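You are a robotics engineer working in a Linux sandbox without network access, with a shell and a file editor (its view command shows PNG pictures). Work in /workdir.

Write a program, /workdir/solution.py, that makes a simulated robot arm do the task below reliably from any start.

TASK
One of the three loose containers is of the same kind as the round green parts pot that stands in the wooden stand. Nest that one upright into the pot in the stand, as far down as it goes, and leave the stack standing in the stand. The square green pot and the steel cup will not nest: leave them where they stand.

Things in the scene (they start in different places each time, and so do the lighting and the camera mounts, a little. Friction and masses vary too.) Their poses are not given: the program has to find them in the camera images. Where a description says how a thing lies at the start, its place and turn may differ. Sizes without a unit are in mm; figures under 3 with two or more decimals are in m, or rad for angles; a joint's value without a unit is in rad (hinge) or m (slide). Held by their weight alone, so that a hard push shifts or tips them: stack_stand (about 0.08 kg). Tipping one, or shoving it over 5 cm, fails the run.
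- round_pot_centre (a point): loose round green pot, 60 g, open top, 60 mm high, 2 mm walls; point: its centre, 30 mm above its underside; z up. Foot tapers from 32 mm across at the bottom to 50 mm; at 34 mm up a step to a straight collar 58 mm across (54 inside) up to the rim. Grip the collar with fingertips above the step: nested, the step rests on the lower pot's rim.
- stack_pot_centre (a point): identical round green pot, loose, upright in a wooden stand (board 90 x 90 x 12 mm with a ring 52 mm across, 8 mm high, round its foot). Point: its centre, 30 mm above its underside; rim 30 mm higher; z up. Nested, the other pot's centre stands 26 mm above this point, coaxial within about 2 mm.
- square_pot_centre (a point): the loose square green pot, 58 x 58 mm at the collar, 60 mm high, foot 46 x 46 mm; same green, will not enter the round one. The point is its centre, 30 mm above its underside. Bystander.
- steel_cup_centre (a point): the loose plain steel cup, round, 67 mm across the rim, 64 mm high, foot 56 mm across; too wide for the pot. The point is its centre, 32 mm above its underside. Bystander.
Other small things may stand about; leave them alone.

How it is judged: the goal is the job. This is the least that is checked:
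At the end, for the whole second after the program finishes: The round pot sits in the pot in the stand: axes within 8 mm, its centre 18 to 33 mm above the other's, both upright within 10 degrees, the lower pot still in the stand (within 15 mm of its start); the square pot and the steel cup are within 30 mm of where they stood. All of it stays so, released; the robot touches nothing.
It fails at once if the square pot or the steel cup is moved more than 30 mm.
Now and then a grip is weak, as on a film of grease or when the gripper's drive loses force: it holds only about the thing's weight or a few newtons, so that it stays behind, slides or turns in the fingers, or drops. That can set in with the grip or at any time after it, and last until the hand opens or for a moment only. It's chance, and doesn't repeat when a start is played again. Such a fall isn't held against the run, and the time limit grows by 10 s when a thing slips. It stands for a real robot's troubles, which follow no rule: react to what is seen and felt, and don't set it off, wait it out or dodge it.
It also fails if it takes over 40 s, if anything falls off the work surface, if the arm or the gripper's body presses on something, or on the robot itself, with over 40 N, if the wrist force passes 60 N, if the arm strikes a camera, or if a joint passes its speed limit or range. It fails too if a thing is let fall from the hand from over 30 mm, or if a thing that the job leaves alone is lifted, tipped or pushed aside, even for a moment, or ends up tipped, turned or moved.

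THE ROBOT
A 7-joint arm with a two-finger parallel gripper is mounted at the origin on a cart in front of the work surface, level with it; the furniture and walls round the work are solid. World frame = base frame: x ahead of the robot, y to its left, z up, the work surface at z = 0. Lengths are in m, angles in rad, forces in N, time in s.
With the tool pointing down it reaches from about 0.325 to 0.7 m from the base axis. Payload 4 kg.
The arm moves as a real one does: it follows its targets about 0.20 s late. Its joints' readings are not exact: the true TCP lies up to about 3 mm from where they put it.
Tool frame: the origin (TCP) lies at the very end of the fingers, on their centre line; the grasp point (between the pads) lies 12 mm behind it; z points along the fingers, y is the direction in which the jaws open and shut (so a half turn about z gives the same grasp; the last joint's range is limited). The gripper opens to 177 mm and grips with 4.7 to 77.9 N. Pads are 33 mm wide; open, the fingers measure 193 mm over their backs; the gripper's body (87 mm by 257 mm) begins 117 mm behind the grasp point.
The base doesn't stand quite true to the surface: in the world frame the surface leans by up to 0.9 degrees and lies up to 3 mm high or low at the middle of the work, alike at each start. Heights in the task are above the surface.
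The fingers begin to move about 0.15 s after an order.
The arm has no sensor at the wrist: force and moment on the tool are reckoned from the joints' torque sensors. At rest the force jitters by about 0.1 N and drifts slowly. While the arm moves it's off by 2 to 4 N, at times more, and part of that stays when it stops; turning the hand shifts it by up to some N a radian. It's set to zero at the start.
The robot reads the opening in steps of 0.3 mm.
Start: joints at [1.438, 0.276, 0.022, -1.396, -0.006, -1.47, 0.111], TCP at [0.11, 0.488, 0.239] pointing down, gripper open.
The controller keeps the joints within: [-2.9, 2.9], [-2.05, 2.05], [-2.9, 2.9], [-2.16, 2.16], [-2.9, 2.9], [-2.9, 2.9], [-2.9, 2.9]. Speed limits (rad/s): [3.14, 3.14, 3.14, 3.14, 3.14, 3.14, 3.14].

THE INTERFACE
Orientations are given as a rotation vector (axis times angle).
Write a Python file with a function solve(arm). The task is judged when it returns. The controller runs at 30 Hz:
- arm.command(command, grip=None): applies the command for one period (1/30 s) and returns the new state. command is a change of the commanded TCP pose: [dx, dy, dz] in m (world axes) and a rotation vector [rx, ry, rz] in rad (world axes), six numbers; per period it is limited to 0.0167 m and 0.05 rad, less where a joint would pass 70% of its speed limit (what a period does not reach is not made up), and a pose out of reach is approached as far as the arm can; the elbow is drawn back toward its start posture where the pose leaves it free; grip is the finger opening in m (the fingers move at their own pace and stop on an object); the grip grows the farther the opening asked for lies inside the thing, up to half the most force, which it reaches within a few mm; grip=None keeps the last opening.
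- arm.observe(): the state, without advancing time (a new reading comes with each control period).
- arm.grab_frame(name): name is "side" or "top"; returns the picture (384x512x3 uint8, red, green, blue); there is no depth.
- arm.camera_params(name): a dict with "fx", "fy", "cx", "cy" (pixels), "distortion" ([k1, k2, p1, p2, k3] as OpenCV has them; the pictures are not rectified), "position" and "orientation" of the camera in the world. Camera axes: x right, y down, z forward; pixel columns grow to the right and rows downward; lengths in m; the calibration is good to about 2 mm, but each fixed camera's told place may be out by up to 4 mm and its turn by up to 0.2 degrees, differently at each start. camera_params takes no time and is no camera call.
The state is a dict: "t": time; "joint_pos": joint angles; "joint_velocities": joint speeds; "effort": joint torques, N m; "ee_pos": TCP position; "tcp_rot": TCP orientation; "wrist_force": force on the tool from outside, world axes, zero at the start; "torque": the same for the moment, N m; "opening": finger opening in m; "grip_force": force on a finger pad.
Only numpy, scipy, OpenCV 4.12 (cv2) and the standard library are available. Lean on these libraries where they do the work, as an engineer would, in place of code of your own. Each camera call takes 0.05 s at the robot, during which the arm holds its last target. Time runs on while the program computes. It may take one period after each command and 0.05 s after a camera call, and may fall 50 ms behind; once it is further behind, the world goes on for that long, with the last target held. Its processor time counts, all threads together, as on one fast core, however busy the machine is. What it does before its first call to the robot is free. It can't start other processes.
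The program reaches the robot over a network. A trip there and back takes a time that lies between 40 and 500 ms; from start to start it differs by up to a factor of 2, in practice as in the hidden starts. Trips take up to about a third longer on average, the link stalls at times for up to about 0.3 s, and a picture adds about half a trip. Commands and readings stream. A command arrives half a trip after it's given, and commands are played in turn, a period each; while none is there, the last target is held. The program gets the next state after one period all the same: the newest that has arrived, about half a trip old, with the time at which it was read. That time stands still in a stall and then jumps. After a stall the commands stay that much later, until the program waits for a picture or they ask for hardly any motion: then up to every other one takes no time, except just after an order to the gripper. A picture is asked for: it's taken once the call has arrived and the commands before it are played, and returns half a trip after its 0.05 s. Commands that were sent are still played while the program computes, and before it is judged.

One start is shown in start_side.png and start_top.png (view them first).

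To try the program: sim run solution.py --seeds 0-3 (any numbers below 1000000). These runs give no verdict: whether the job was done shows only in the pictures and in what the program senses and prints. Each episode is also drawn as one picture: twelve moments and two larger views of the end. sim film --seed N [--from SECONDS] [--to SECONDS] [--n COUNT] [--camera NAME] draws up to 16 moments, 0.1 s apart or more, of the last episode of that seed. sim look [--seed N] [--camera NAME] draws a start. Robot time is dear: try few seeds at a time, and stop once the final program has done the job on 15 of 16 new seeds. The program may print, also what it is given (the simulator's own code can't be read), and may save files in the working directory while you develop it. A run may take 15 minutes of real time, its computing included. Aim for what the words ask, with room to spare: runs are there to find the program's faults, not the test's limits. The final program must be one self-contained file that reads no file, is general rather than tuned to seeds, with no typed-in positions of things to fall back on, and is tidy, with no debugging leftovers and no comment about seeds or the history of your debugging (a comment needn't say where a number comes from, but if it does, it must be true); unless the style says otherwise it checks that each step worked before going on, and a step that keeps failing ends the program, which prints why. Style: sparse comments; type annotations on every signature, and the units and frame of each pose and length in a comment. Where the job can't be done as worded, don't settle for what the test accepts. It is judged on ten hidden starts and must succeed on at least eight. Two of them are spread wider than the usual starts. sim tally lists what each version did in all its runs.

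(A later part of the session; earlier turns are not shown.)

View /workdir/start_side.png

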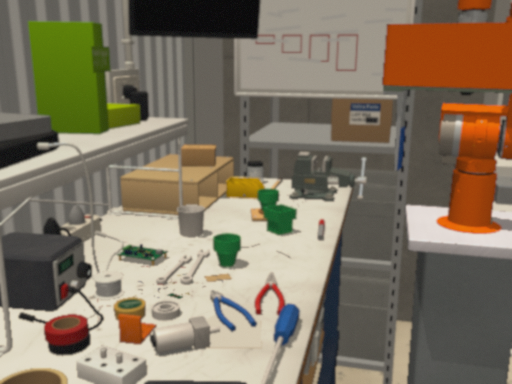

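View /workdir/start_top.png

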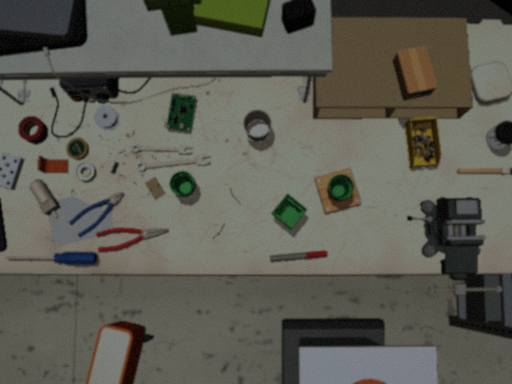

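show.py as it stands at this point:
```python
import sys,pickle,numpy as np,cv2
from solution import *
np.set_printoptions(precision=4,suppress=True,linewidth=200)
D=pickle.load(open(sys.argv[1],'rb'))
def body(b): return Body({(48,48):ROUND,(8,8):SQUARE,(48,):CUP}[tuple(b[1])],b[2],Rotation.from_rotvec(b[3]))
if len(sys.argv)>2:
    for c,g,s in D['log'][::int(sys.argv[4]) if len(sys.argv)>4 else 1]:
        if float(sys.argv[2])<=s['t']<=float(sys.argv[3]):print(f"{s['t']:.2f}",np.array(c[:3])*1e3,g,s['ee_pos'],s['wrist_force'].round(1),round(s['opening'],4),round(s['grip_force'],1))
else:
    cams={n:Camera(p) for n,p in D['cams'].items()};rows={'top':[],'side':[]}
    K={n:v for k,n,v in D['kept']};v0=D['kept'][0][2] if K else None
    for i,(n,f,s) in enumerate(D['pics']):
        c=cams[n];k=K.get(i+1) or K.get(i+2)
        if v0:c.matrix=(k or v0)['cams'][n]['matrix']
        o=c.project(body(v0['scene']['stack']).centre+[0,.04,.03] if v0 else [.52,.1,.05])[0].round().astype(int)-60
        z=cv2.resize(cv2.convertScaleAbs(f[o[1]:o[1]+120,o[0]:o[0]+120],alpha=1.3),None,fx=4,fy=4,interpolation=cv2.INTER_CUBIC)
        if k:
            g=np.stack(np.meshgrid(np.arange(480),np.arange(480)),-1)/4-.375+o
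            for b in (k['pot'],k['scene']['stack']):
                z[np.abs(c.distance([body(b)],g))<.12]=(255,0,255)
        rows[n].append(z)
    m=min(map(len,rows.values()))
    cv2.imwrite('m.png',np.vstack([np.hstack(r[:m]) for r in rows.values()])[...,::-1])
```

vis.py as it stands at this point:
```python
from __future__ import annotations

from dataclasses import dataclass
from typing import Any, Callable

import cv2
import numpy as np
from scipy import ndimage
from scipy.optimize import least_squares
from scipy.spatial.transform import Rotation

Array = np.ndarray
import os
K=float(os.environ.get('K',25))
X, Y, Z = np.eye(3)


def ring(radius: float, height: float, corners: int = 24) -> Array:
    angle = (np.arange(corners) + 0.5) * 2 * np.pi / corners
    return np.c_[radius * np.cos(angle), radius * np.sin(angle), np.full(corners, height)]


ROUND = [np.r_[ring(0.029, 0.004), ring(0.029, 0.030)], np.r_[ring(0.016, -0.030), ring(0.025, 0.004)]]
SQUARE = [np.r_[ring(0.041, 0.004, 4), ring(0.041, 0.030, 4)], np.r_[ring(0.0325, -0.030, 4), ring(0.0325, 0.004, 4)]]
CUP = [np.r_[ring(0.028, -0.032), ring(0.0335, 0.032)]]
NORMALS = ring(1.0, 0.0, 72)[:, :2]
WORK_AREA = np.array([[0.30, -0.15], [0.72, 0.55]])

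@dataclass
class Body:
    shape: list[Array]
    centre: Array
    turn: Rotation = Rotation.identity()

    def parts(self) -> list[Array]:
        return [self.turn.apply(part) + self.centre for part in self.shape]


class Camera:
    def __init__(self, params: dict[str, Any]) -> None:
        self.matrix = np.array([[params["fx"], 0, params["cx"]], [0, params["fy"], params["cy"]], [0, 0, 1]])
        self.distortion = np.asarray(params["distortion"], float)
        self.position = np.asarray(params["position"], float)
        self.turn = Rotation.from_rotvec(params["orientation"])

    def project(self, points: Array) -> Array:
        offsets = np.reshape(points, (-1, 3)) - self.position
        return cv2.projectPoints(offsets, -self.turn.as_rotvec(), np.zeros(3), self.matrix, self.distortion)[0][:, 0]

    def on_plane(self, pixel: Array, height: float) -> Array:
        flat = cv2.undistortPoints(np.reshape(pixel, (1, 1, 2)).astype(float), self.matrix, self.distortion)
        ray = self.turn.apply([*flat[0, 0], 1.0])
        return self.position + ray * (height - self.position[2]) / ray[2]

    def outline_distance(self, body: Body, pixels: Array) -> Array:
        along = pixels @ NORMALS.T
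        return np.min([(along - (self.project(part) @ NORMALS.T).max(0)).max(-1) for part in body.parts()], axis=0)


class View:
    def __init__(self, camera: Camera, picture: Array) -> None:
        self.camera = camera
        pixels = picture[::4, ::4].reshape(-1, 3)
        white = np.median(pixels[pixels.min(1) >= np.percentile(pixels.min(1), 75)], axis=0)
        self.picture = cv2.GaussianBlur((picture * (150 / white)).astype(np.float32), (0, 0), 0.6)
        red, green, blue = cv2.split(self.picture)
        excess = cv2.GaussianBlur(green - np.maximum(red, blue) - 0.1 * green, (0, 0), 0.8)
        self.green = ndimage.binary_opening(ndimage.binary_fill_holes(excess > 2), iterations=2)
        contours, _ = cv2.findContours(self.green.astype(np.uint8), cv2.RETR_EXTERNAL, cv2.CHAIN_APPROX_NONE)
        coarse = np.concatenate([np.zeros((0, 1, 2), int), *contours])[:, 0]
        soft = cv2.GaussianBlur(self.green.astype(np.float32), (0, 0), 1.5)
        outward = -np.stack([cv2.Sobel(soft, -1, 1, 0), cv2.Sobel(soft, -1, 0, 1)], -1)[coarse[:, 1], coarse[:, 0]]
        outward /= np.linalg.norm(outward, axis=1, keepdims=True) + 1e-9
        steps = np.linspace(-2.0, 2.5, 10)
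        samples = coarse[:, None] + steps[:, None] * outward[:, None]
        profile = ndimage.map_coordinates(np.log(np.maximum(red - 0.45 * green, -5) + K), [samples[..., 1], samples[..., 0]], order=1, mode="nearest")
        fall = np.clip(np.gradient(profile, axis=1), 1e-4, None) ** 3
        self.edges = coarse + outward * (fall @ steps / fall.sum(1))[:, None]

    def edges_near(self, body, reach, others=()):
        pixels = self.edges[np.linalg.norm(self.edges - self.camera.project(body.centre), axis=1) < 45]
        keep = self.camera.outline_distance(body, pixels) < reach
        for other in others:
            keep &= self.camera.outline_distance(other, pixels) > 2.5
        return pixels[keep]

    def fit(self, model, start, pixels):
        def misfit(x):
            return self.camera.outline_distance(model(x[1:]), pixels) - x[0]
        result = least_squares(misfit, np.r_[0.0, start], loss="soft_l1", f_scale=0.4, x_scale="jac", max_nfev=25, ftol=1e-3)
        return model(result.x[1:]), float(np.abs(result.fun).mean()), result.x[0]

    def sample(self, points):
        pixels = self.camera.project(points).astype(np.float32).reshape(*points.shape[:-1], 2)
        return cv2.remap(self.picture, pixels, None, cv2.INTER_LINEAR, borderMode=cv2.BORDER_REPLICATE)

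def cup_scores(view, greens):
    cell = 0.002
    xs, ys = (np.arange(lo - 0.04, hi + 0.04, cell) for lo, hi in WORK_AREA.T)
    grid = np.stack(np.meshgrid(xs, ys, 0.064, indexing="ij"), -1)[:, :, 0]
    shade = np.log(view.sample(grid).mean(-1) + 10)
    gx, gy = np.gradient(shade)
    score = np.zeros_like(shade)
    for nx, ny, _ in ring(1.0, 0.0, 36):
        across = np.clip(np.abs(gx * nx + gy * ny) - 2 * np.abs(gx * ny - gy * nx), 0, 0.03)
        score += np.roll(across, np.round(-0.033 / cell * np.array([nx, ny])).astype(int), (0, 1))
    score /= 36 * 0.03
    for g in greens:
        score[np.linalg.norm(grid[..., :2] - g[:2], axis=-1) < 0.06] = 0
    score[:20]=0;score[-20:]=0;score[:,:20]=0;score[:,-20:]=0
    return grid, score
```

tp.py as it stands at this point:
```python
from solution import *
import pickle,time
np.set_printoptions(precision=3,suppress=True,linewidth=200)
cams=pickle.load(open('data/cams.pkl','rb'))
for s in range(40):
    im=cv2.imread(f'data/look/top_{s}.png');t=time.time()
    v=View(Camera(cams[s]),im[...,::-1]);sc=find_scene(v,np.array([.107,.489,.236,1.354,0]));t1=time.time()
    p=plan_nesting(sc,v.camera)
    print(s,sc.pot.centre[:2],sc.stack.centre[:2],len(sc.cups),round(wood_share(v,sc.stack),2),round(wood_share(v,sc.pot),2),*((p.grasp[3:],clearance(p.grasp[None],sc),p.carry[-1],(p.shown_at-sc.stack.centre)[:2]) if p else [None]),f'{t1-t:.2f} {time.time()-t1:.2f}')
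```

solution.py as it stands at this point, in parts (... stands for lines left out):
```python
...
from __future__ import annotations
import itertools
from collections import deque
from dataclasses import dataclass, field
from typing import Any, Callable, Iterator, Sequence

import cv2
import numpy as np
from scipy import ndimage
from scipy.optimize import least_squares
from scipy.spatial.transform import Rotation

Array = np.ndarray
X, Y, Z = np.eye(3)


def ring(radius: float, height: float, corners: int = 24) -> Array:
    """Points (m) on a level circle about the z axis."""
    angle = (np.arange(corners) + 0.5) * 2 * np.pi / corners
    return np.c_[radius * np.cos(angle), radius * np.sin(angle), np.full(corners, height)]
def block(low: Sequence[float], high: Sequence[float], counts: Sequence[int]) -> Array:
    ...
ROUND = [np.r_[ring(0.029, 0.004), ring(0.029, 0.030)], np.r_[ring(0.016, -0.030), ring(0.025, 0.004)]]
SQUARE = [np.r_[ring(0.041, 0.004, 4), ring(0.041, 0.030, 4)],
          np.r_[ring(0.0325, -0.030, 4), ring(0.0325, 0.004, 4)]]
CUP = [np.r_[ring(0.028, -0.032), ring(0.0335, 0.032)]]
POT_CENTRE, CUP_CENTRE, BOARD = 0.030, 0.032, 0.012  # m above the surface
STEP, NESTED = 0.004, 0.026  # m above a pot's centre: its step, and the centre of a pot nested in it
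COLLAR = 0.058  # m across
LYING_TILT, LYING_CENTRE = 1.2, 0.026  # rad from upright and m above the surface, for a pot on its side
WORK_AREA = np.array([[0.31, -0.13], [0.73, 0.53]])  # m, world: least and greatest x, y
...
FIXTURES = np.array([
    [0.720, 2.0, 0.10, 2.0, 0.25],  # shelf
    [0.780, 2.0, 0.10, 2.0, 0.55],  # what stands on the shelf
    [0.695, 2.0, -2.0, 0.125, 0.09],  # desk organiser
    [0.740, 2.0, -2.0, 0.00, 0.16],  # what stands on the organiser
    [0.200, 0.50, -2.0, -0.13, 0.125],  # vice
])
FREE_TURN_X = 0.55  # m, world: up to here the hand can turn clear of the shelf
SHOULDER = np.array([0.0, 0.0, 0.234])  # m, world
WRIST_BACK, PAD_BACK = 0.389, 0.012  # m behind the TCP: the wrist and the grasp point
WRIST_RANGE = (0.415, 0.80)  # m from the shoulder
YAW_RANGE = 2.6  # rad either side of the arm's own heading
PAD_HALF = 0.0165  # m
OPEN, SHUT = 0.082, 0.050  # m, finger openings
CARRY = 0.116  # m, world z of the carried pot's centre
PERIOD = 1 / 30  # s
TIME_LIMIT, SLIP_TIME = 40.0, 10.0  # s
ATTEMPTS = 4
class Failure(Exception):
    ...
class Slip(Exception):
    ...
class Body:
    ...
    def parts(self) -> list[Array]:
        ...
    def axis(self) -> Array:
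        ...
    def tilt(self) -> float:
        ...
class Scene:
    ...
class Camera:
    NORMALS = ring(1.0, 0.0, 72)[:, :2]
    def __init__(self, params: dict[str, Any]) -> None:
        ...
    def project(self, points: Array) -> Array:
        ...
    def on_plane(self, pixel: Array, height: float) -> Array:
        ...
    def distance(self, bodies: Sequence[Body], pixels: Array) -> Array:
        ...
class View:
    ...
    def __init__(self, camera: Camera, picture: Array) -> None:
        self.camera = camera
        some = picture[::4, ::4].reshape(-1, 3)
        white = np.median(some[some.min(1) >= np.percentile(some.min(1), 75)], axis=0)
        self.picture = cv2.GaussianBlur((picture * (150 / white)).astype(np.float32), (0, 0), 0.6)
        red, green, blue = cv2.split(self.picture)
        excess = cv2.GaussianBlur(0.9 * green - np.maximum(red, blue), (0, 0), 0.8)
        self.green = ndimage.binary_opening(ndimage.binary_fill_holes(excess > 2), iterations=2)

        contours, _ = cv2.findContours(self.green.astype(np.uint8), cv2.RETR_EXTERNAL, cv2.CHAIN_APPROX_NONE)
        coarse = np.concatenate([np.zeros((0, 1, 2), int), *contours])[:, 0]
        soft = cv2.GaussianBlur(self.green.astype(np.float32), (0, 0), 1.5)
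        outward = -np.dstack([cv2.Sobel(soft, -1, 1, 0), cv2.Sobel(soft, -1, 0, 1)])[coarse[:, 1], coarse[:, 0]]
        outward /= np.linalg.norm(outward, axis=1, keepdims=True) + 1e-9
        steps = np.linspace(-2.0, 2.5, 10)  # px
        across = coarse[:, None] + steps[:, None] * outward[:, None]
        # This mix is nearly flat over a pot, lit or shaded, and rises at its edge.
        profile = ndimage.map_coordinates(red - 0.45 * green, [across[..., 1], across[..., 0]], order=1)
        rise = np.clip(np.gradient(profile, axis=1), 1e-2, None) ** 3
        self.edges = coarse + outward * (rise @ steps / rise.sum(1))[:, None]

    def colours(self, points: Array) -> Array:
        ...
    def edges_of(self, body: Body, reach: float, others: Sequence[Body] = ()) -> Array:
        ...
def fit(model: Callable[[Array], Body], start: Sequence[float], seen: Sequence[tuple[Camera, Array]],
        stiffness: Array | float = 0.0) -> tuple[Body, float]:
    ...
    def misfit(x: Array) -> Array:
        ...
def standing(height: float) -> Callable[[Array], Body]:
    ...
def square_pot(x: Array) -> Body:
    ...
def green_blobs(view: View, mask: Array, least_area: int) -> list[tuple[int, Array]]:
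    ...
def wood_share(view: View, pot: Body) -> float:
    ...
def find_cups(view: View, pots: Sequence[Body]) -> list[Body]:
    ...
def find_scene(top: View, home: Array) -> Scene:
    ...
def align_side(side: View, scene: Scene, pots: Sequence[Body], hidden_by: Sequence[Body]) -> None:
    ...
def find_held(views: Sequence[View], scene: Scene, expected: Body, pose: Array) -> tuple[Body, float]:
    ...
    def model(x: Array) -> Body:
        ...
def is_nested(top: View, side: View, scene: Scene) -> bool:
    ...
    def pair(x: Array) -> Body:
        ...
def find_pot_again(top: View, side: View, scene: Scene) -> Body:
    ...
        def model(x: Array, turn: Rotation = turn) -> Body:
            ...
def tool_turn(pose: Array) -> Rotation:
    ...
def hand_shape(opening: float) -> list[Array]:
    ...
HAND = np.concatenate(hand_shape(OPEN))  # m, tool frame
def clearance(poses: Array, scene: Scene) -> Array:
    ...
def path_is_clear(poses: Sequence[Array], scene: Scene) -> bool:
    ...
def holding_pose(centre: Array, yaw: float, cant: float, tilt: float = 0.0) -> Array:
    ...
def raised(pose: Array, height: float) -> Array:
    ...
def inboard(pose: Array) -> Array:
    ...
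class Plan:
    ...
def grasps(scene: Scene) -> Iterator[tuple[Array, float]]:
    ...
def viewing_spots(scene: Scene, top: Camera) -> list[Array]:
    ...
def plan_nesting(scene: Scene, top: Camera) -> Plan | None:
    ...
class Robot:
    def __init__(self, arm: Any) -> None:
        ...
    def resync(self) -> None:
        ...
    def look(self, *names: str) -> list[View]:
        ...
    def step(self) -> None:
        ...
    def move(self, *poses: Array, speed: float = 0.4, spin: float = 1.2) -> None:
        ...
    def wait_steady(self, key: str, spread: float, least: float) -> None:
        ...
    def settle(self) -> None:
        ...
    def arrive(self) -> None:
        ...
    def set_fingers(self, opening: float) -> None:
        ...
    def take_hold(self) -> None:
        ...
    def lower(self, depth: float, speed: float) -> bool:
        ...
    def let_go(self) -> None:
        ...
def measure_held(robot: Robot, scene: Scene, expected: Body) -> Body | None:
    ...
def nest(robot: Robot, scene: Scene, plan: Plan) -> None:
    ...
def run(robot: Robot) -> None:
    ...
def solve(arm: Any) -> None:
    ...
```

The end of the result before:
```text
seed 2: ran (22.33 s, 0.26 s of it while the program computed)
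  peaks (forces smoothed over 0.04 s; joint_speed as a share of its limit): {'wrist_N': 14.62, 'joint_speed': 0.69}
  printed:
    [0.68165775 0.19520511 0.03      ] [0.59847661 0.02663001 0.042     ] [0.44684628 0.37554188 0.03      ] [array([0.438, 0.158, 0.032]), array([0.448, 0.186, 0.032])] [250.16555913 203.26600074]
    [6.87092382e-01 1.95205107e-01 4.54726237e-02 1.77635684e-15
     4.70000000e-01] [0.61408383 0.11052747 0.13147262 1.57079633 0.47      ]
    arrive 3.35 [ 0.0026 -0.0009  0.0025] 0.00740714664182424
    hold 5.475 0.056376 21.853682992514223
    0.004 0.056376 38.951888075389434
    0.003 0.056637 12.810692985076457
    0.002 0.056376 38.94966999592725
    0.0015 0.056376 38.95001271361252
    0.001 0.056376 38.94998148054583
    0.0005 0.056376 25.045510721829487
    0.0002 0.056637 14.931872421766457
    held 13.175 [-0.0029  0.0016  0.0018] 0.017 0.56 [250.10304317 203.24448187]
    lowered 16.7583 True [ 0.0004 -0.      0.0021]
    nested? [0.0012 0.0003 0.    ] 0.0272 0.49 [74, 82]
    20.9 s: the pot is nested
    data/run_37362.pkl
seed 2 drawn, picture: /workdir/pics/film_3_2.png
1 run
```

```bash
cd /workdir; python show.py data/run_37362.pkl; python show.py data/run_37362.pkl 4.6 10.5 3; python show.py data/run_37362.pkl 14 18 
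```

View /workdir/m.png

```text
4.61 [0. 0. 0.] 0.082 [0.6879 0.1952 0.0463] [-0.5 -0.1  1.7] 0.082 0.0
4.69 [0. 0. 0.] 0.082 [0.6879 0.1952 0.0459] [-0.5 -0.7  2. ] 0.082 0.0
4.73 [0. 0. 0.] 0.05 [0.6879 0.1952 0.0457] [-0.1 -0.4  1.9] 0.082 0.0
4.91 [0. 0. 0.] 0.05 [0.6878 0.1951 0.0453] [ 0.2 -0.6  1.6] 0.082 0.0
5.00 [0. 0. 0.] 0.05 [0.6878 0.1951 0.0451] [ 0.2 -0.5  1.4] 0.082 0.0
5.08 [0. 0. 0.] 0.05 [0.6878 0.1951 0.0451] [ 0.3 -0.6  1.3] 0.082 0.0
5.21 [0. 0. 0.] 0.05 [0.6877 0.195  0.0449] [-0.1 -0.9  1.8] 0.0697 0.0
5.28 [0. 0. 0.] 0.05 [0.6877 0.1951 0.0447] [-1.  -0.9  2.6] 0.0574 1.0
5.41 [0. 0. 0.] 0.05 [0.6878 0.1951 0.0448] [-1.1 -0.5  3.7] 0.0566 38.9
5.47 [0. 0. 0.] 0.05 [0.6879 0.195  0.0447] [-0.9 -1.   3.3] 0.0564 21.9
5.61 [0. 0. 0.] 0.052376000000000006 [0.6876 0.195  0.0442] [-1.2 -0.7  1.7] 0.0566 4.1
5.71 [0. 0. 0.] 0.052376000000000006 [0.6875 0.195  0.044 ] [-1.1 -1.   2.2] 0.0566 4.0
5.77 [0. 0. 0.] 0.052376000000000006 [0.6875 0.195  0.0439] [-1.2 -1.2  2.3] 0.0566 4.0
5.90 [0. 0. 0.] 0.052376000000000006 [0.6874 0.1949 0.0438] [-1.6 -0.7  2. ] 0.0566 4.0
5.99 [0. 0. 0.] 0.053376 [0.6873 0.1949 0.0439] [-1.7 -0.8  1.5] 0.0564 39.0
6.09 [0. 0. 0.] 0.053376 [0.6875 0.195  0.0444] [-1.3 -0.1  0.8] 0.0564 38.9
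6.20 [0. 0. 0.] 0.053376 [0.6876 0.195  0.0448] [-0.9 -0.6  0.7] 0.0566 13.1
6.31 [0. 0. 0.] 0.053376 [0.6877 0.1951 0.045 ] [-0.5 -1.4  0.3] 0.0566 12.8
6.37 [0. 0. 0.] 0.053376 [0.6877 0.1951 0.0451] [-0.4 -1.4  0.2] 0.0566 12.8
6.49 [0. 0. 0.] 0.054376 [0.6878 0.1951 0.0452] [-0.9 -1.4  0.1] 0.0566 12.8
6.59 [0. 0. 0.] 0.054376 [0.6878 0.1951 0.0453] [-0.9 -1.3  0.1] 0.0566 12.8
6.69 [0. 0. 0.] 0.054376 [0.6878 0.1951 0.0453] [-0.9 -1.4  0.1] 0.0566 12.8
6.79 [0. 0. 0.] 0.054376 [0.6877 0.1951 0.0452] [-0.8 -1.3 -0. ] 0.0566 12.8
6.91 [0. 0. 0.] 0.054376 [0.6877 0.1951 0.0452] [-0.8 -1.3  0. ] 0.0564 38.9
7.00 [0. 0. 0.] 0.054876 [0.6877 0.1951 0.0452] [-0.8 -1.2  0.1] 0.0564 38.9
7.10 [0. 0. 0.] 0.054876 [0.6877 0.1951 0.0452] [-1.  -1.3  0.1] 0.0564 38.9
7.20 [0. 0. 0.] 0.054876 [0.6877 0.1951 0.0453] [-1.  -1.3  0.3] 0.0564 38.9
7.31 [0. 0. 0.] 0.054876 [0.6877 0.1951 0.0453] [-1.  -1.2  0.3] 0.0564 38.9
7.41 [0. 0. 0.] 0.055376 [0.6877 0.195  0.0452] [-1.1 -1.   0.3] 0.0564 38.9
7.50 [0. 0. 0.] 0.055376 [0.6878 0.1951 0.0453] [-1.5 -1.  -0.1] 0.0564 38.9
7.59 [0. 0. 0.] 0.055376 [0.6878 0.1951 0.0453] [-1.6 -1.  -0.1] 0.0564 38.9
7.70 [0. 0. 0.] 0.055376 [0.6878 0.1951 0.0453] [-1.5 -1.  -0.3] 0.0564 38.9
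7.81 [0. 0. 0.] 0.055376 [0.6878 0.1951 0.0453] [-1.6 -1.1 -0.3] 0.0564 38.9
7.87 [0. 0. 0.] 0.055876 [0.6878 0.1951 0.0453] [-1.6 -1.  -0.2] 0.0564 38.9
8.00 [0. 0. 0.] 0.055876 [0.6878 0.1951 0.0453] [-1.5 -1.2 -0.2] 0.0564 38.9
8.09 [0. 0. 0.] 0.055876 [0.6878 0.1951 0.0453] [-1.6 -1.  -0.1] 0.0564 38.9
8.21 [0. 0. 0.] 0.055876 [0.6878 0.1951 0.0453] [-1.5 -1.1 -0.2] 0.0564 38.9
8.28 [0. 0. 0.] 0.055876 [0.6878 0.1951 0.0453] [-1.5 -1.  -0.1] 0.0564 25.6
8.39 [0. 0. 0.] 0.056176000000000004 [0.6878 0.1951 0.0453] [-1.5 -1.1 -0.2] 0.0564 24.8
8.51 [0. 0. 0.] 0.056176000000000004 [0.6878 0.1951 0.0453] [-1.5 -1.2 -0.3] 0.0564 23.0
8.59 [0. 0. 0.] 0.056176000000000004 [0.6878 0.1951 0.0453] [-1.4 -1.2 -0.3] 0.0564 18.6
8.70 [0. 0. 0.] 0.056176000000000004 [0.6878 0.1951 0.0453] [-1.5 -1.2 -0.2] 0.0564 18.5
8.78 [0. 0. 0.] 0.056176000000000004 [0.6878 0.1951 0.0452] [-1.4 -1.3 -0.2] 0.0566 14.9
8.89 [0. 0. 0.] 0.05 [0.6878 0.1951 0.0453] [-1.4 -1.2 -0.2] 0.0566 14.5
9.01 [0. 0. 0.] 0.05 [0.6878 0.1951 0.0453] [-1.6 -1.3 -0.2] 0.0566 14.5
9.08 [0. 0. 0.] 0.05 [0.6879 0.1952 0.0453] [-1.5 -1.  -0.4] 0.0566 14.5
9.21 [0. 0. 0.] 0.05 [0.6879 0.1951 0.0453] [-1.7 -1.3 -0.4] 0.0566 14.5
9.29 [0.     0.     0.3857] 0.05 [0.6879 0.1952 0.0453] [-1.6 -1.4 -0.5] 0.0564 38.9
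9.41 [0.     0.     3.0421] 0.05 [0.6878 0.1952 0.0453] [-1.7 -1.3 -0.4] 0.0564 38.9
9.49 [0.     0.     6.3069] 0.05 [0.6879 0.1952 0.0453] [-1.7 -1.4 -0.4] 0.0564 38.9
9.61 [0.    0.    7.301] 0.05 [0.6879 0.1952 0.0453] [-1.6 -1.2 -0.3] 0.0564 39.0
9.62 [0.    0.    7.301] 0.05 [0.6879 0.1952 0.0453] [-1.7 -1.3 -0.3] 0.0564 38.9
9.81 [-1.6122  0.      5.6888] 0.05 [0.6858 0.1942 0.0495] [-3.2 -1.2 -2.7] 0.0564 38.9
9.91 [-7.301  0.     0.   ] 0.05 [0.6862 0.1944 0.0624] [-1.1 -3.  -3.9] 0.0564 38.9
9.99 [-7.301  0.     0.   ] 0.05 [0.6869 0.1947 0.0775] [-1.  -1.8 -1.4] 0.0564 38.9
10.09 [-7.301  0.     0.   ] 0.05 [0.6873 0.1949 0.0977] [ 0.1 -1.9 -3.2] 0.0564 38.9
10.20 [-7.301  0.     0.   ] 0.05 [0.6845 0.1944 0.1179] [-1.1 -3.  -1.2] 0.0564 38.9
10.29 [-7.301  0.     0.   ] 0.05 [0.6741 0.1968 0.1279] [ 0.2 -1.3 -0.1] 0.0564 38.9
10.40 [-7.301  0.     0.   ] 0.05 [0.6526 0.1961 0.1309] [-1.5 -1.7 -0.5] 0.0564 38.9
10.49 [ 1.6247 -2.1468  0.    ] 0.05 [0.6337 0.1963 0.1323] [-2.5 -3.1 -1.7] 0.0564 38.9
14.02 [0. 0. 0.] 0.05 [0.6033 0.047  0.1286] [-1.  -2.7 -2.6] 0.0564 38.9
14.05 [0. 0. 0.] 0.05 [0.6025 0.0439 0.1285] [ 0.7 -0.3 -1.9] 0.0564 38.9
14.08 [0. 0. 0.] 0.05 [0.6019 0.0413 0.1284] [ 0.6 -0.6 -0.9] 0.0564 38.9
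14.12 [0. 0. 0.] 0.05 [0.6012 0.0388 0.1283] [ 0.7  0.1 -1. ] 0.0564 38.9
14.14 [0. 0. 0.] 0.05 [0.6009 0.0382 0.1282] [ 1.4 -0.5  0.2] 0.0564 38.9
14.18 [0. 0. 0.] 0.05 [0.6003 0.0372 0.128 ] [ 2.4 -0.7 -0.9] 0.0564 38.9
14.21 [0. 0. 0.] 0.05 [0.5998 0.0365 0.1278] [ 1.6 -0.  -0.9] 0.0564 38.9
14.25 [0. 0. 0.] 0.05 [0.5994 0.0361 0.1277] [ 1.8 -0.4 -1.2] 0.0564 38.9
14.28 [0. 0. 0.] 0.05 [0.5991 0.0359 0.1276] [ 1.  -0.1 -1.6] 0.0564 38.9
14.32 [0. 0. 0.] 0.05 [0.5989 0.0359 0.1275] [ 1.2  0.9 -0.9] 0.0564 38.9
14.36 [0. 0. 0.] 0.05 [0.5987 0.0358 0.1275] [ 1.1  0.3 -1.1] 0.0564 38.9
14.39 [0. 0. 0.] 0.05 [0.5986 0.0356 0.1274] [ 1.3  0.4 -0.5] 0.0564 38.9
14.42 [0. 0. 0.] 0.05 [0.5985 0.0355 0.1273] [ 1.5  0.4 -0.9] 0.0564 38.9
14.46 [ 0.      0.     -0.0279] 0.05 [0.5984 0.0352 0.1273] [ 1.3  0.4 -1.2] 0.0564 38.9
14.49 [ 0.      0.     -0.1321] 0.05 [0.5983 0.0351 0.1272] [ 1.6  0.1 -0.9] 0.0564 38.9
14.53 [ 0.      0.     -0.3404] 0.05 [0.5983 0.0349 0.1272] [ 1.3  0.3 -1.1] 0.0564 38.9
14.54 [ 0.      0.     -0.6529] 0.05 [0.5983 0.0349 0.1272] [ 1.1  0.2 -1.1] 0.0564 38.9
14.57 [ 0.      0.     -1.0417] 0.05 [0.5982 0.0347 0.1272] [ 1.2  0.7 -0.6] 0.0564 38.9
14.62 [ 0.      0.     -1.4583] 0.05 [0.5982 0.0345 0.1271] [ 1.6  0.8 -0.6] 0.0564 38.9
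14.65 [ 0.      0.     -1.8471] 0.05 [0.5981 0.0344 0.1271] [ 1.8  0.5 -0.6] 0.0564 38.9
14.68 [ 0.     -0.     -2.1596] 0.05 [0.5981 0.0343 0.127 ] [ 1.6  0.3 -1. ] 0.0564 39.0
14.72 [ 0.      0.     -2.3679] 0.05 [0.5981 0.0343 0.127 ] [ 1.7  0.2 -1. ] 0.0564 38.9
14.75 [ 0.      0.     -2.4721] 0.05 [0.5981 0.0344 0.1269] [ 1.8  0.5 -1.3] 0.0564 38.9
14.78 [ 0.   0.  -2.5] 0.05 [0.5979 0.0345 0.1268] [ 0.9  0.4 -1. ] 0.0564 38.9
14.82 [ 0.   0.  -2.5] 0.05 [0.5975 0.0347 0.1263] [ 0.9 -0.9 -0.8] 0.0564 38.9
14.86 [ 0.      0.     -2.4721] 0.05 [0.5971 0.0349 0.1256] [ 0.1 -0.3 -0. ] 0.0564 38.9
14.89 [ 0.      0.     -2.3679] 0.05 [0.597  0.035  0.1247] [ 1.  -0.3 -0.1] 0.0564 38.9
14.93 [ 0.     -0.     -2.1596] 0.05 [0.5972 0.035  0.1234] [ 0.3 -0.2 -0.7] 0.0564 38.9
14.94 [ 0.      0.     -1.8471] 0.05 [0.5972 0.035  0.1227] [ 1.4 -0.5 -1. ] 0.0564 38.9
14.97 [ 0.      0.     -1.4583] 0.05 [0.5973 0.0351 0.1215] [1.1 0.8 0.2] 0.0564 38.9
15.01 [ 0.      0.     -1.0417] 0.05 [0.5974 0.0351 0.1192] [-0.6  0.3  0.4] 0.0564 38.9
15.05 [ 0.      0.     -0.6529] 0.05 [0.5975 0.0351 0.1166] [-0.2  1.1  0.1] 0.0564 39.0
15.08 [ 0.      0.     -0.3404] 0.05 [0.5976 0.0352 0.1144] [-1.   0.9 -0.8] 0.0564 38.9
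15.12 [ 0.      0.     -0.1321] 0.05 [0.5976 0.0352 0.1121] [-1.6 -0.6 -0.8] 0.0564 38.9
15.16 [ 0.      0.     -0.0279] 0.05 [0.5976 0.0352 0.1093] [-1.2 -0.1 -0.6] 0.0564 38.9
15.19 [ 0.   0.  -0.4] 0.05 [0.5976 0.0353 0.1072] [-1.1 -1.  -0.1] 0.0564 38.9
15.19 [ 0.   0.  -0.4] 0.05 [0.5976 0.0353 0.1072] [-1.1 -1.  -0.1] 0.0564 38.9
15.22 [ 0.   0.  -0.4] 0.05 [0.5976 0.0353 0.1056] [-0.4 -0.1 -1. ] 0.0564 38.9
15.29 [ 0.   0.  -0.4] 0.05 [0.5976 0.0352 0.1019] [ 0.7 -0.3 -1.5] 0.0564 39.0
15.30 [ 0.   0.  -0.4] 0.05 [0.5977 0.0352 0.1015] [ 0.9  0.  -1.4] 0.0564 38.9
15.33 [ 0.   0.  -0.4] 0.05 [0.5977 0.0353 0.1004] [ 0.5  0.3 -1.2] 0.0564 38.9
15.38 [ 0.   0.  -0.4] 0.05 [0.5977 0.0353 0.0993] [ 1.2  0.3 -0.3] 0.0564 38.9
15.41 [ 0.   0.  -0.4] 0.05 [0.5978 0.0353 0.0986] [ 1.9 -0.   0.4] 0.0564 38.9
15.44 [ 0.   0.  -0.4] 0.05 [0.5978 0.0353 0.0981] [1.3 0.1 0.7] 0.0564 38.9
15.48 [ 0.   0.  -0.4] 0.05 [0.5979 0.0352 0.0975] [0.7 0.3 2. ] 0.0564 38.9
15.53 [ 0.   0.  -0.4] 0.05 [0.598  0.0352 0.0969] [0.3 0.6 1.2] 0.0564 38.9
15.56 [ 0.   0.  -0.4] 0.05 [0.598  0.0352 0.0964] [-0.2  0.3  1.4] 0.0564 38.9
15.59 [ 0.   0.  -0.4] 0.05 [0.598  0.0352 0.096 ] [-0.3  0.5  1.1] 0.0564 38.9
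15.62 [ 0.   0.  -0.4] 0.05 [0.598  0.0352 0.0957] [0.1 0.4 0.8] 0.0564 39.0
15.65 [ 0.   0.  -0.4] 0.05 [0.598  0.0352 0.0953] [-0.3  0.5  0.5] 0.0564 38.9
15.68 [ 0.   0.  -0.4] 0.05 [0.598  0.0352 0.0948] [ 0.6 -0.1  0.5] 0.0564 38.9
15.72 [ 0.   0.  -0.4] 0.05 [0.598  0.0352 0.0944] [-0.1 -0.7  0.1] 0.0564 38.9
15.74 [ 0.   0.  -0.4] 0.05 [0.598  0.0352 0.0941] [-0.2 -0.5  0. ] 0.0564 38.9
15.78 [ 0.   0.  -0.4] 0.05 [0.598  0.0352 0.0937] [-0.1 -0.2 -0.3] 0.0564 38.9
15.82 [ 0.   0.  -0.4] 0.05 [0.598  0.0352 0.0932] [-0.9  0.9 -0.4] 0.0564 38.9
15.86 [ 0.   0.  -0.4] 0.05 [0.598  0.0352 0.0927] [-0.6  0.7  0.1] 0.0564 38.9
15.89 [ 0.   0.  -0.4] 0.05 [0.598  0.0352 0.0923] [-0.3  1.   0.4] 0.0564 39.0
15.92 [ 0.   0.  -0.4] 0.05 [0.598  0.0352 0.092 ] [-0.8  1.2  0.6] 0.0564 38.9
15.95 [ 0.   0.  -0.4] 0.05 [0.598  0.0352 0.0916] [-0.8  0.7  0.6] 0.0564 38.9
15.98 [ 0.   0.  -0.4] 0.05 [0.598  0.0352 0.0912] [-0.4  0.8  1.1] 0.0564 38.9
16.02 [ 0.   0.  -0.4] 0.05 [0.598  0.0352 0.0908] [-0.6  0.   1.7] 0.0564 38.9
16.04 [ 0.   0.  -0.4] 0.05 [0.598  0.0352 0.0905] [-0.9  0.3  1.6] 0.0564 38.9
16.07 [ 0.   0.  -0.4] 0.05 [0.598  0.0352 0.0901] [-0.9  0.4  1.3] 0.0564 38.9
16.12 [ 0.   0.  -0.4] 0.05 [0.598  0.0352 0.0895] [-0.7  0.3  1.2] 0.0564 38.9
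16.16 [ 0.   0.  -0.4] 0.05 [0.598  0.0352 0.0891] [-0.3 -0.1  0.9] 0.0564 38.9
16.19 [ 0.   0.  -0.4] 0.05 [0.598  0.0352 0.0886] [0.7 0.5 1. ] 0.0564 39.0
16.22 [ 0.   0.  -0.4] 0.05 [0.598  0.0352 0.0884] [ 0.6 -0.9  1. ] 0.0564 38.9
16.26 [ 0.   0.  -0.4] 0.05 [0.598  0.0352 0.0878] [ 0.6 -0.9  0. ] 0.0564 38.9
16.29 [ 0.   0.  -0.4] 0.05 [0.598  0.0352 0.0875] [ 1. -1.  0.] 0.0564 38.9
16.30 [ 0.   0.  -0.4] 0.05 [0.598  0.0352 0.0874] [ 1.  -0.7  0. ] 0.0564 38.9
16.33 [ 0.   0.  -0.4] 0.05 [0.598  0.0352 0.087 ] [ 0.6 -0.2 -0.3] 0.0564 38.9
16.38 [ 0.   0.  -0.4] 0.05 [0.598  0.0352 0.0864] [ 0.8 -0.6 -0.6] 0.0564 38.9
16.42 [ 0.   0.  -0.4] 0.05 [0.598  0.0352 0.086 ] [ 1.  -0.4 -0.9] 0.0564 38.9
16.45 [ 0.   0.  -0.4] 0.05 [0.598  0.0352 0.0855] [ 1.1  0.1 -0.8] 0.0564 38.9
16.48 [ 0.   0.  -0.4] 0.05 [0.598  0.0352 0.0852] [ 1.4 -0.6 -0.2] 0.0564 38.9
16.51 [ 0.   0.  -0.4] 0.05 [0.598  0.0352 0.0848] [ 1.5 -0.6 -0.7] 0.0564 38.9
16.55 [ 0.   0.  -0.4] 0.05 [0.598  0.0352 0.0843] [ 1.7 -0.6 -0.1] 0.0564 38.9
16.58 [ 0.   0.  -0.4] 0.05 [0.598  0.0352 0.0839] [ 0.5  0.2 -0.2] 0.0564 38.9
16.61 [ 0.   0.  -0.4] 0.05 [0.598  0.0352 0.0836] [ 0.2  0.3 -0.1] 0.0564 38.9
16.66 [ 0.   0.  -0.4] 0.05 [0.5982 0.0351 0.0832] [ 0.6 -0.8  2.4] 0.0564 39.0
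16.69 [ 0.  0. -0.] 0.05 [0.5983 0.035  0.0832] [ 0.1 -1.8  3.4] 0.0564 39.0
16.71 [0. 0. 0.] 0.05 [0.5984 0.035  0.0831] [ 0.  -1.4  4.6] 0.0564 39.0
16.76 [0. 0. 0.] 0.05 [0.5984 0.0352 0.0831] [-0.5 -2.7  6.5] 0.0564 39.0
16.79 [0.     0.     4.0998] 0.082 [0.5984 0.0352 0.0831] [-0.2 -2.9  7.9] 0.0564 39.0
16.79 [0. 0. 0.] 0.082 [0.5984 0.0352 0.0831] [-0.2 -2.9  7.9] 0.0564 39.0
16.79 [0. 0. 0.] 0.082 [0.5984 0.0352 0.0831] [-0.2 -2.9  7.9] 0.0564 39.0
16.79 [0. 0. 0.] 0.082 [0.5984 0.0352 0.0831] [-0.2 -2.9  7.9] 0.0564 39.0
16.79 [0. 0. 0.] 0.082 [0.5984 0.0352 0.0831] [-0.2 -2.9  7.9] 0.0564 39.0
16.96 [0. 0. 0.] 0.082 [0.5984 0.0353 0.083 ] [-1.  -3.8 13.3] 0.0564 39.0
16.99 [0. 0. 0.] 0.082 [0.5984 0.0353 0.083 ] [-1.  -4.  13.6] 0.0564 39.0
17.01 [0. 0. 0.] 0.082 [0.5984 0.0353 0.083 ] [-1.  -3.9 13.7] 0.0564 39.0
17.04 [0. 0. 0.] 0.082 [0.5984 0.0353 0.083 ] [-1.2 -4.1 13.8] 0.0564 39.0
17.08 [0. 0. 0.] 0.082 [0.5984 0.0353 0.083 ] [-1.2 -3.9 13.8] 0.0564 39.0
17.12 [0. 0. 0.] 0.082 [0.5984 0.0353 0.083 ] [-1.1 -4.  13.6] 0.0564 39.0
17.14 [0. 0. 0.] 0.082 [0.5984 0.0353 0.083 ] [-1.1 -3.9 13.7] 0.0564 39.0
17.18 [0. 0. 0.] 0.082 [0.5986 0.0349 0.0822] [-1.6 -4.4 -1. ] 0.0577 0.0
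17.19 [0. 0. 0.] 0.082 [0.5991 0.0351 0.0815] [-0.5 -0.2 -2.4] 0.0595 0.0
17.19 [0. 0. 0.] 0.082 [0.5991 0.0351 0.0815] [-0.5 -0.2 -2.4] 0.0595 0.0
17.29 [0. 0. 0.] 0.082 [0.5986 0.0355 0.0814] [ 0.1 -1.2 -1.8] 0.076 0.0
17.30 [0. 0. 0.] 0.082 [0.5984 0.0356 0.0814] [-0.1 -1.3 -2.1] 0.0767 0.0
17.33 [0. 0. 0.] 0.082 [0.5981 0.0357 0.0815] [-0.6 -0.6 -1.1] 0.0793 0.0
17.39 [0. 0. 0.] 0.082 [0.5978 0.036  0.0816] [ 0.3 -0.9 -1.1] 0.0812 0.0
17.42 [0. 0. 0.] 0.082 [0.5975 0.036  0.0814] [-0.5 -0.8 -2.6] 0.0814 0.0
17.44 [0. 0. 0.] 0.082 [0.5975 0.036  0.0816] [-0.2 -1.  -2.1] 0.0817 0.0
17.48 [0. 0. 0.] 0.082 [0.5975 0.0359 0.0818] [ 0.8 -0.9 -1.6] 0.082 0.0
17.52 [0. 0. 0.] 0.082 [0.5971 0.0359 0.0815] [ 0.4 -0.6 -2.6] 0.082 0.0
17.55 [0. 0. 0.] 0.082 [0.5971 0.0358 0.0817] [ 0.1 -0.8 -1.6] 0.082 0.0
17.58 [0. 0. 0.] 0.082 [0.5971 0.0358 0.0817] [ 0.6 -1.3 -1.3] 0.082 0.0
17.62 [0.     0.     0.0706] 0.082 [0.5969 0.0358 0.0815] [ 0.8 -1.2 -2.2] 0.082 0.0
17.66 [0.    0.    0.334] 0.082 [0.5969 0.0358 0.0817] [ 0.9 -1.1 -1. ] 0.082 0.0
17.69 [0.     0.     0.8609] 0.082 [0.5969 0.0358 0.0817] [ 0.9 -1.1 -1. ] 0.082 0.0
17.72 [0.     0.     1.6512] 0.082 [0.5969 0.0357 0.0816] [ 0.7 -0.9 -1.6] 0.082 0.0
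17.75 [0.     0.     2.6343] 0.082 [0.5968 0.0357 0.0816] [ 0.7 -0.6 -1.6] 0.082 0.0
17.78 [0.    0.    3.688] 0.082 [0.597  0.0357 0.0818] [ 0.  -0.6 -0.8] 0.082 0.0
17.82 [0.     0.     4.6711] 0.082 [0.5971 0.0356 0.0818] [ 0.1 -0.8 -1.1] 0.082 0.0
17.86 [0.     0.     5.4614] 0.082 [0.5973 0.0355 0.0819] [-0.  -1.1 -1. ] 0.082 0.0
17.89 [0.     0.     5.9883] 0.082 [0.5973 0.0355 0.0821] [-0.1 -0.7 -1.3] 0.082 0.0
17.92 [0.     0.     6.1811] 0.082 [0.5973 0.0355 0.0822] [ 0.1 -1.1 -1.3] 0.082 0.0
17.95 [0.     0.     5.9883] 0.082 [0.5972 0.0355 0.0825] [-0.1 -1.2 -1.6] 0.082 0.0
17.98 [0.     0.     5.4614] 0.082 [0.5971 0.0355 0.0833] [ 0.1 -0.  -1.5] 0.082 0.0
```

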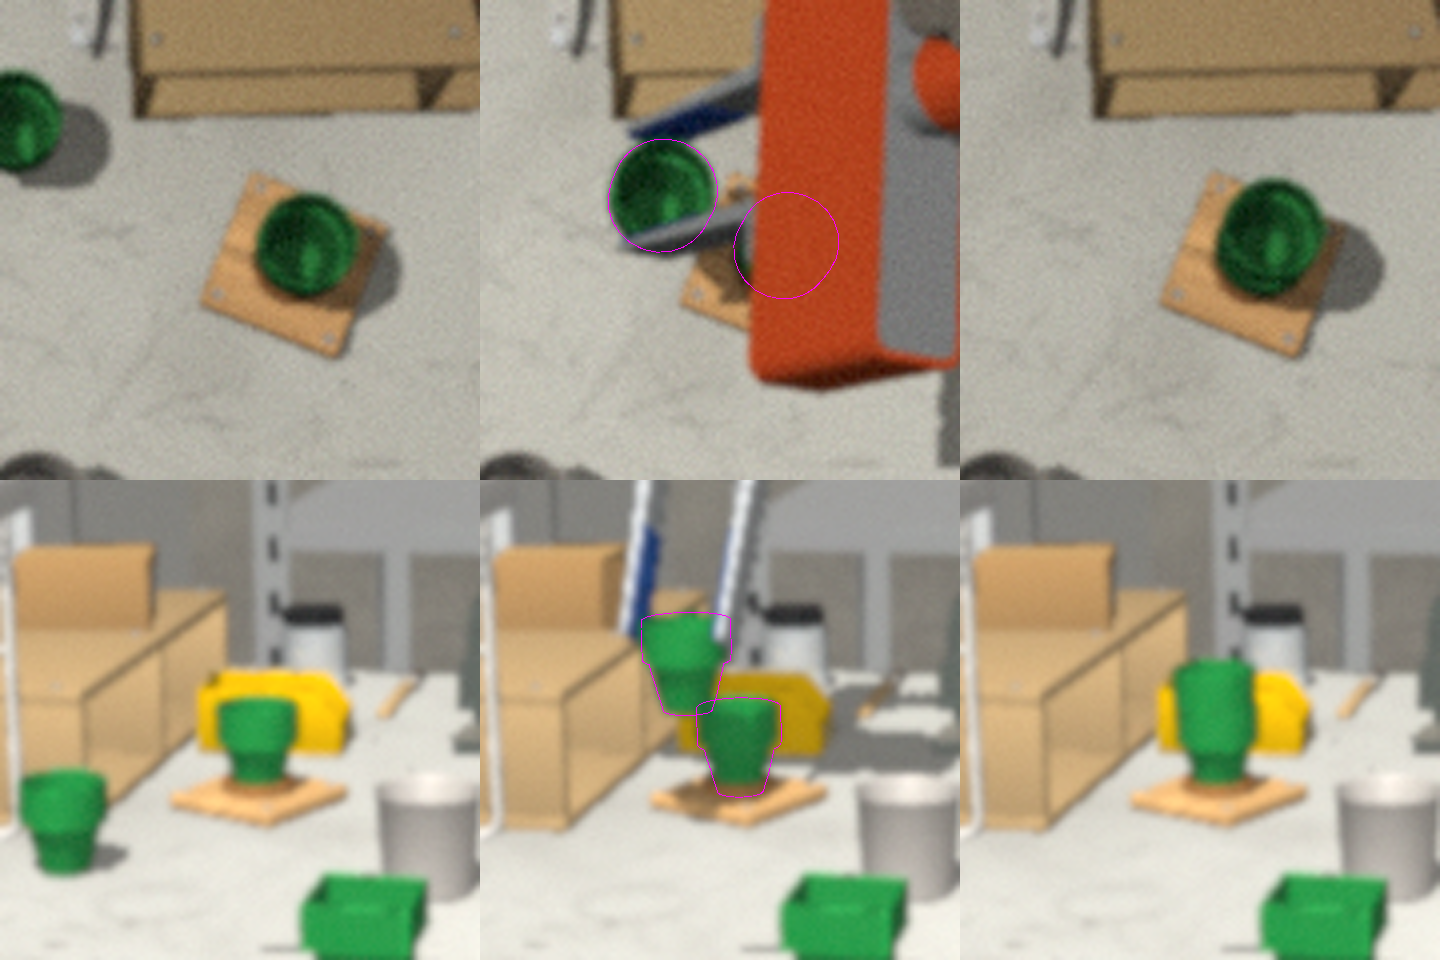

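```bash
cd /workdir; cat > res.py <<'E'
import sys;sys.argv=['','data/run_37362.pkl','0','0']
exec(open('show.py').read())
cams={n:Camera(p) for n,p in D['cams'].items()}
k=D['kept'][0][2]
cams['side'].matrix=k['cams']['side']['matrix']
ims=[]
for i,bs in((1,[k['scene']['pot']]),(1,[k['scene']['stack']]),(3,[k['pot']]),(3,[k['scene']['stack']]),(2,[k['pot']]),(0,[k['scene']['stack']])):
    n,f,_=D['pics'][i];v=View(cams[n],f);b=body(bs[0]);c=v.camera
    o=c.project(b.centre)[0].round().astype(int)-22
    z=cv2.resize(f[o[1]:o[1]+44,o[0]:o[0]+44],None,fx=11,fy=11,interpolation=cv2.INTER_NEAREST)
    g=np.stack(np.meshgrid(np.arange(484),np.arange(484)),-1)/11-5/11+o
    z[np.abs(c.distance([b],g))<.06]=(255,0,255)
    for e in v.edges: cv2.circle(z,tuple(((e-o+.5)*11).astype(int).tolist()),2,(255,0,0),-1)
    print(np.percentile(c.distance([b],v.edges_of(b,2)),[10,25,50,75,90]))
    ims.append(z)
cv2.imwrite('m.png',np.vstack([np.hstack(ims[:3]),np.hstack(ims[3:])])[...,::-1])
E
python res.py
```

View /workdir/m.png

```text
[-1.0859 -0.985  -0.8566 -0.6523 -0.4302]
[-2.642  -1.4371 -0.8479 -0.1828  0.0081]
[-1.7968 -1.1241 -0.5551 -0.3013  1.0164]
[-2.6934 -1.3072 -0.7644  0.0161  0.3069]
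[-5.5474 -1.9626 -0.5953 -0.15    0.2068]
[-0.5785 -0.489  -0.3584 -0.2159 -0.0666]
```

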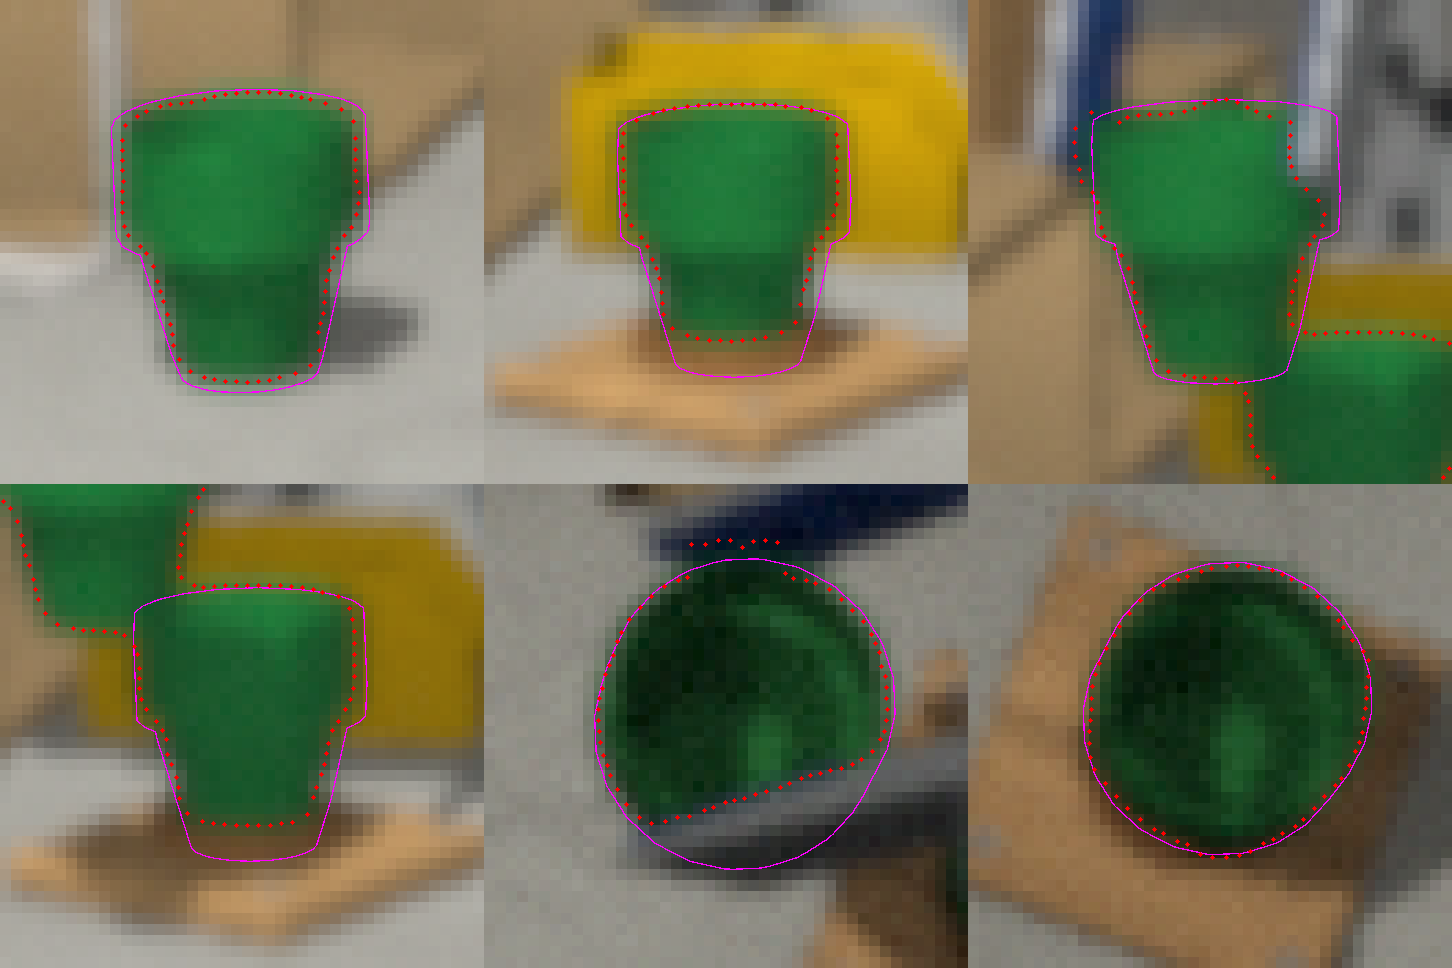

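```bash
cd /workdir; cp solution.py s1.py; python - <<'E'
s=open('solution.py').read()
s=s.replace('''        # This mix is nearly flat over a pot, lit or shaded, and rises at its edge.
        profile = ndimage.map_coordinates(red - 0.45 * green, [''','''        # This mix of linear light is nearly flat over a pot, lit or shaded, and rises at its edge.
        light = cv2.GaussianBlur((picture / white).astype(np.float32) ** GAM, (0, 0), 0.6)
        profile = ndimage.map_coordinates(light[..., 0] - 0.45**GAM * light[..., 1], [''').replace("1e-2, None) ** 3","1e-4, None) ** 3").replace("Array = np.ndarray","Array = np.ndarray\nimport os;GAM=float(os.environ.get('GAM',2.2))")
open('solution.py','w').write(s)
E
cat > tg.py <<'E'
from solution import *
import pickle
cams=pickle.load(open('data/cams.pkl','rb'));o=[]
for s in range(40):
    v=View(Camera(cams[s]),cv2.imread(f'data/look/top_{s}.png')[...,::-1]);sc=find_scene(v,None)
    for b in(sc.pot,sc.stack):
        px=v.edges_of(b,4)
        r=least_squares(lambda x:v.camera.distance([Body(ROUND,b.centre+[x[0]/1e3,x[1]/1e3,0])],px)-x[2],[0,0,0.],loss='soft_l1',f_scale=.3)
        o.append([r.x[2],np.abs(r.fun).mean()])
o=np.array(o);print(o.mean(0),o.std(0),o.max(0))
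E
for g in 1 1.6 2.2; do echo $g; GAM=$g python tg.py; GAM=$g python res.py; done
```

View /workdir/m.png

```text
1
[-0.26550921  0.14524155] [0.09668057 0.03427322] [-0.00159243  0.21278602]
[-1.0859 -0.985  -0.8566 -0.6523 -0.4302]
[-2.642  -1.4371 -0.8479 -0.1828  0.0081]
[-1.7968 -1.1241 -0.5551 -0.3013  1.0164]
[-2.6934 -1.3072 -0.7644  0.0161  0.3069]
[-5.5474 -1.9626 -0.5953 -0.15    0.2068]
[-0.5785 -0.489  -0.3584 -0.2159 -0.0666]
1.6
[-0.6168 -0.5277 -0.4402 -0.2658  0.0055]
[-2.396  -0.9657 -0.3372  0.2679  0.3778]
[-1.5789 -0.7897 -0.2099  0.0912  1.3309]
[-2.4425 -0.9284 -0.343   0.2919  0.5427]
[-5.366  -1.8755 -0.2656  0.1537  0.5278]
[-0.2736 -0.2057 -0.0217  0.1207  0.4387]
2.2
[-0.3679 -0.2472 -0.1169  0.0481  0.2641]
[-2.1972 -0.6658  0.0002  0.5267  0.6274]
[-1.4566 -0.5164  0.0487  0.3003  0.8903]
[-2.3236 -0.6414 -0.0726  0.6112  0.7352]
[-5.2147 -1.7319 -0.0303  0.3763  0.7767]
[-0.1223 -0.0149  0.2045  0.3256  0.7012]
Traceback (most recent call last):
  File "/workdir/tg.py", line 5, in <module>
    v=View(Camera(cams[s]),cv2.imread(f'data/look/top_{s}.png')[...,::-1]);sc=find_scene(v,None)
                                                                              ~~~~~~~~~~^^^^^^^^
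  File "/workdir/solution.py", line 250, in find_scene
    raise Failure(f"expected two round green pots and a square one, saw {len(rounds)} round")
solution.Failure: expected two round green pots and a square one, saw 1 round
Traceback (most recent call last):
  File "/workdir/tg.py", line 5, in <module>
    v=View(Camera(cams[s]),cv2.imread(f'data/look/top_{s}.png')[...,::-1]);sc=find_scene(v,None)
                                                                              ~~~~~~~~~~^^^^^^^^
  File "/workdir/solution.py", line 250, in find_scene
    raise Failure(f"expected two round green pots and a square one, saw {len(rounds)} round")
solution.Failure: expected two round green pots and a square one, saw 0 round
```

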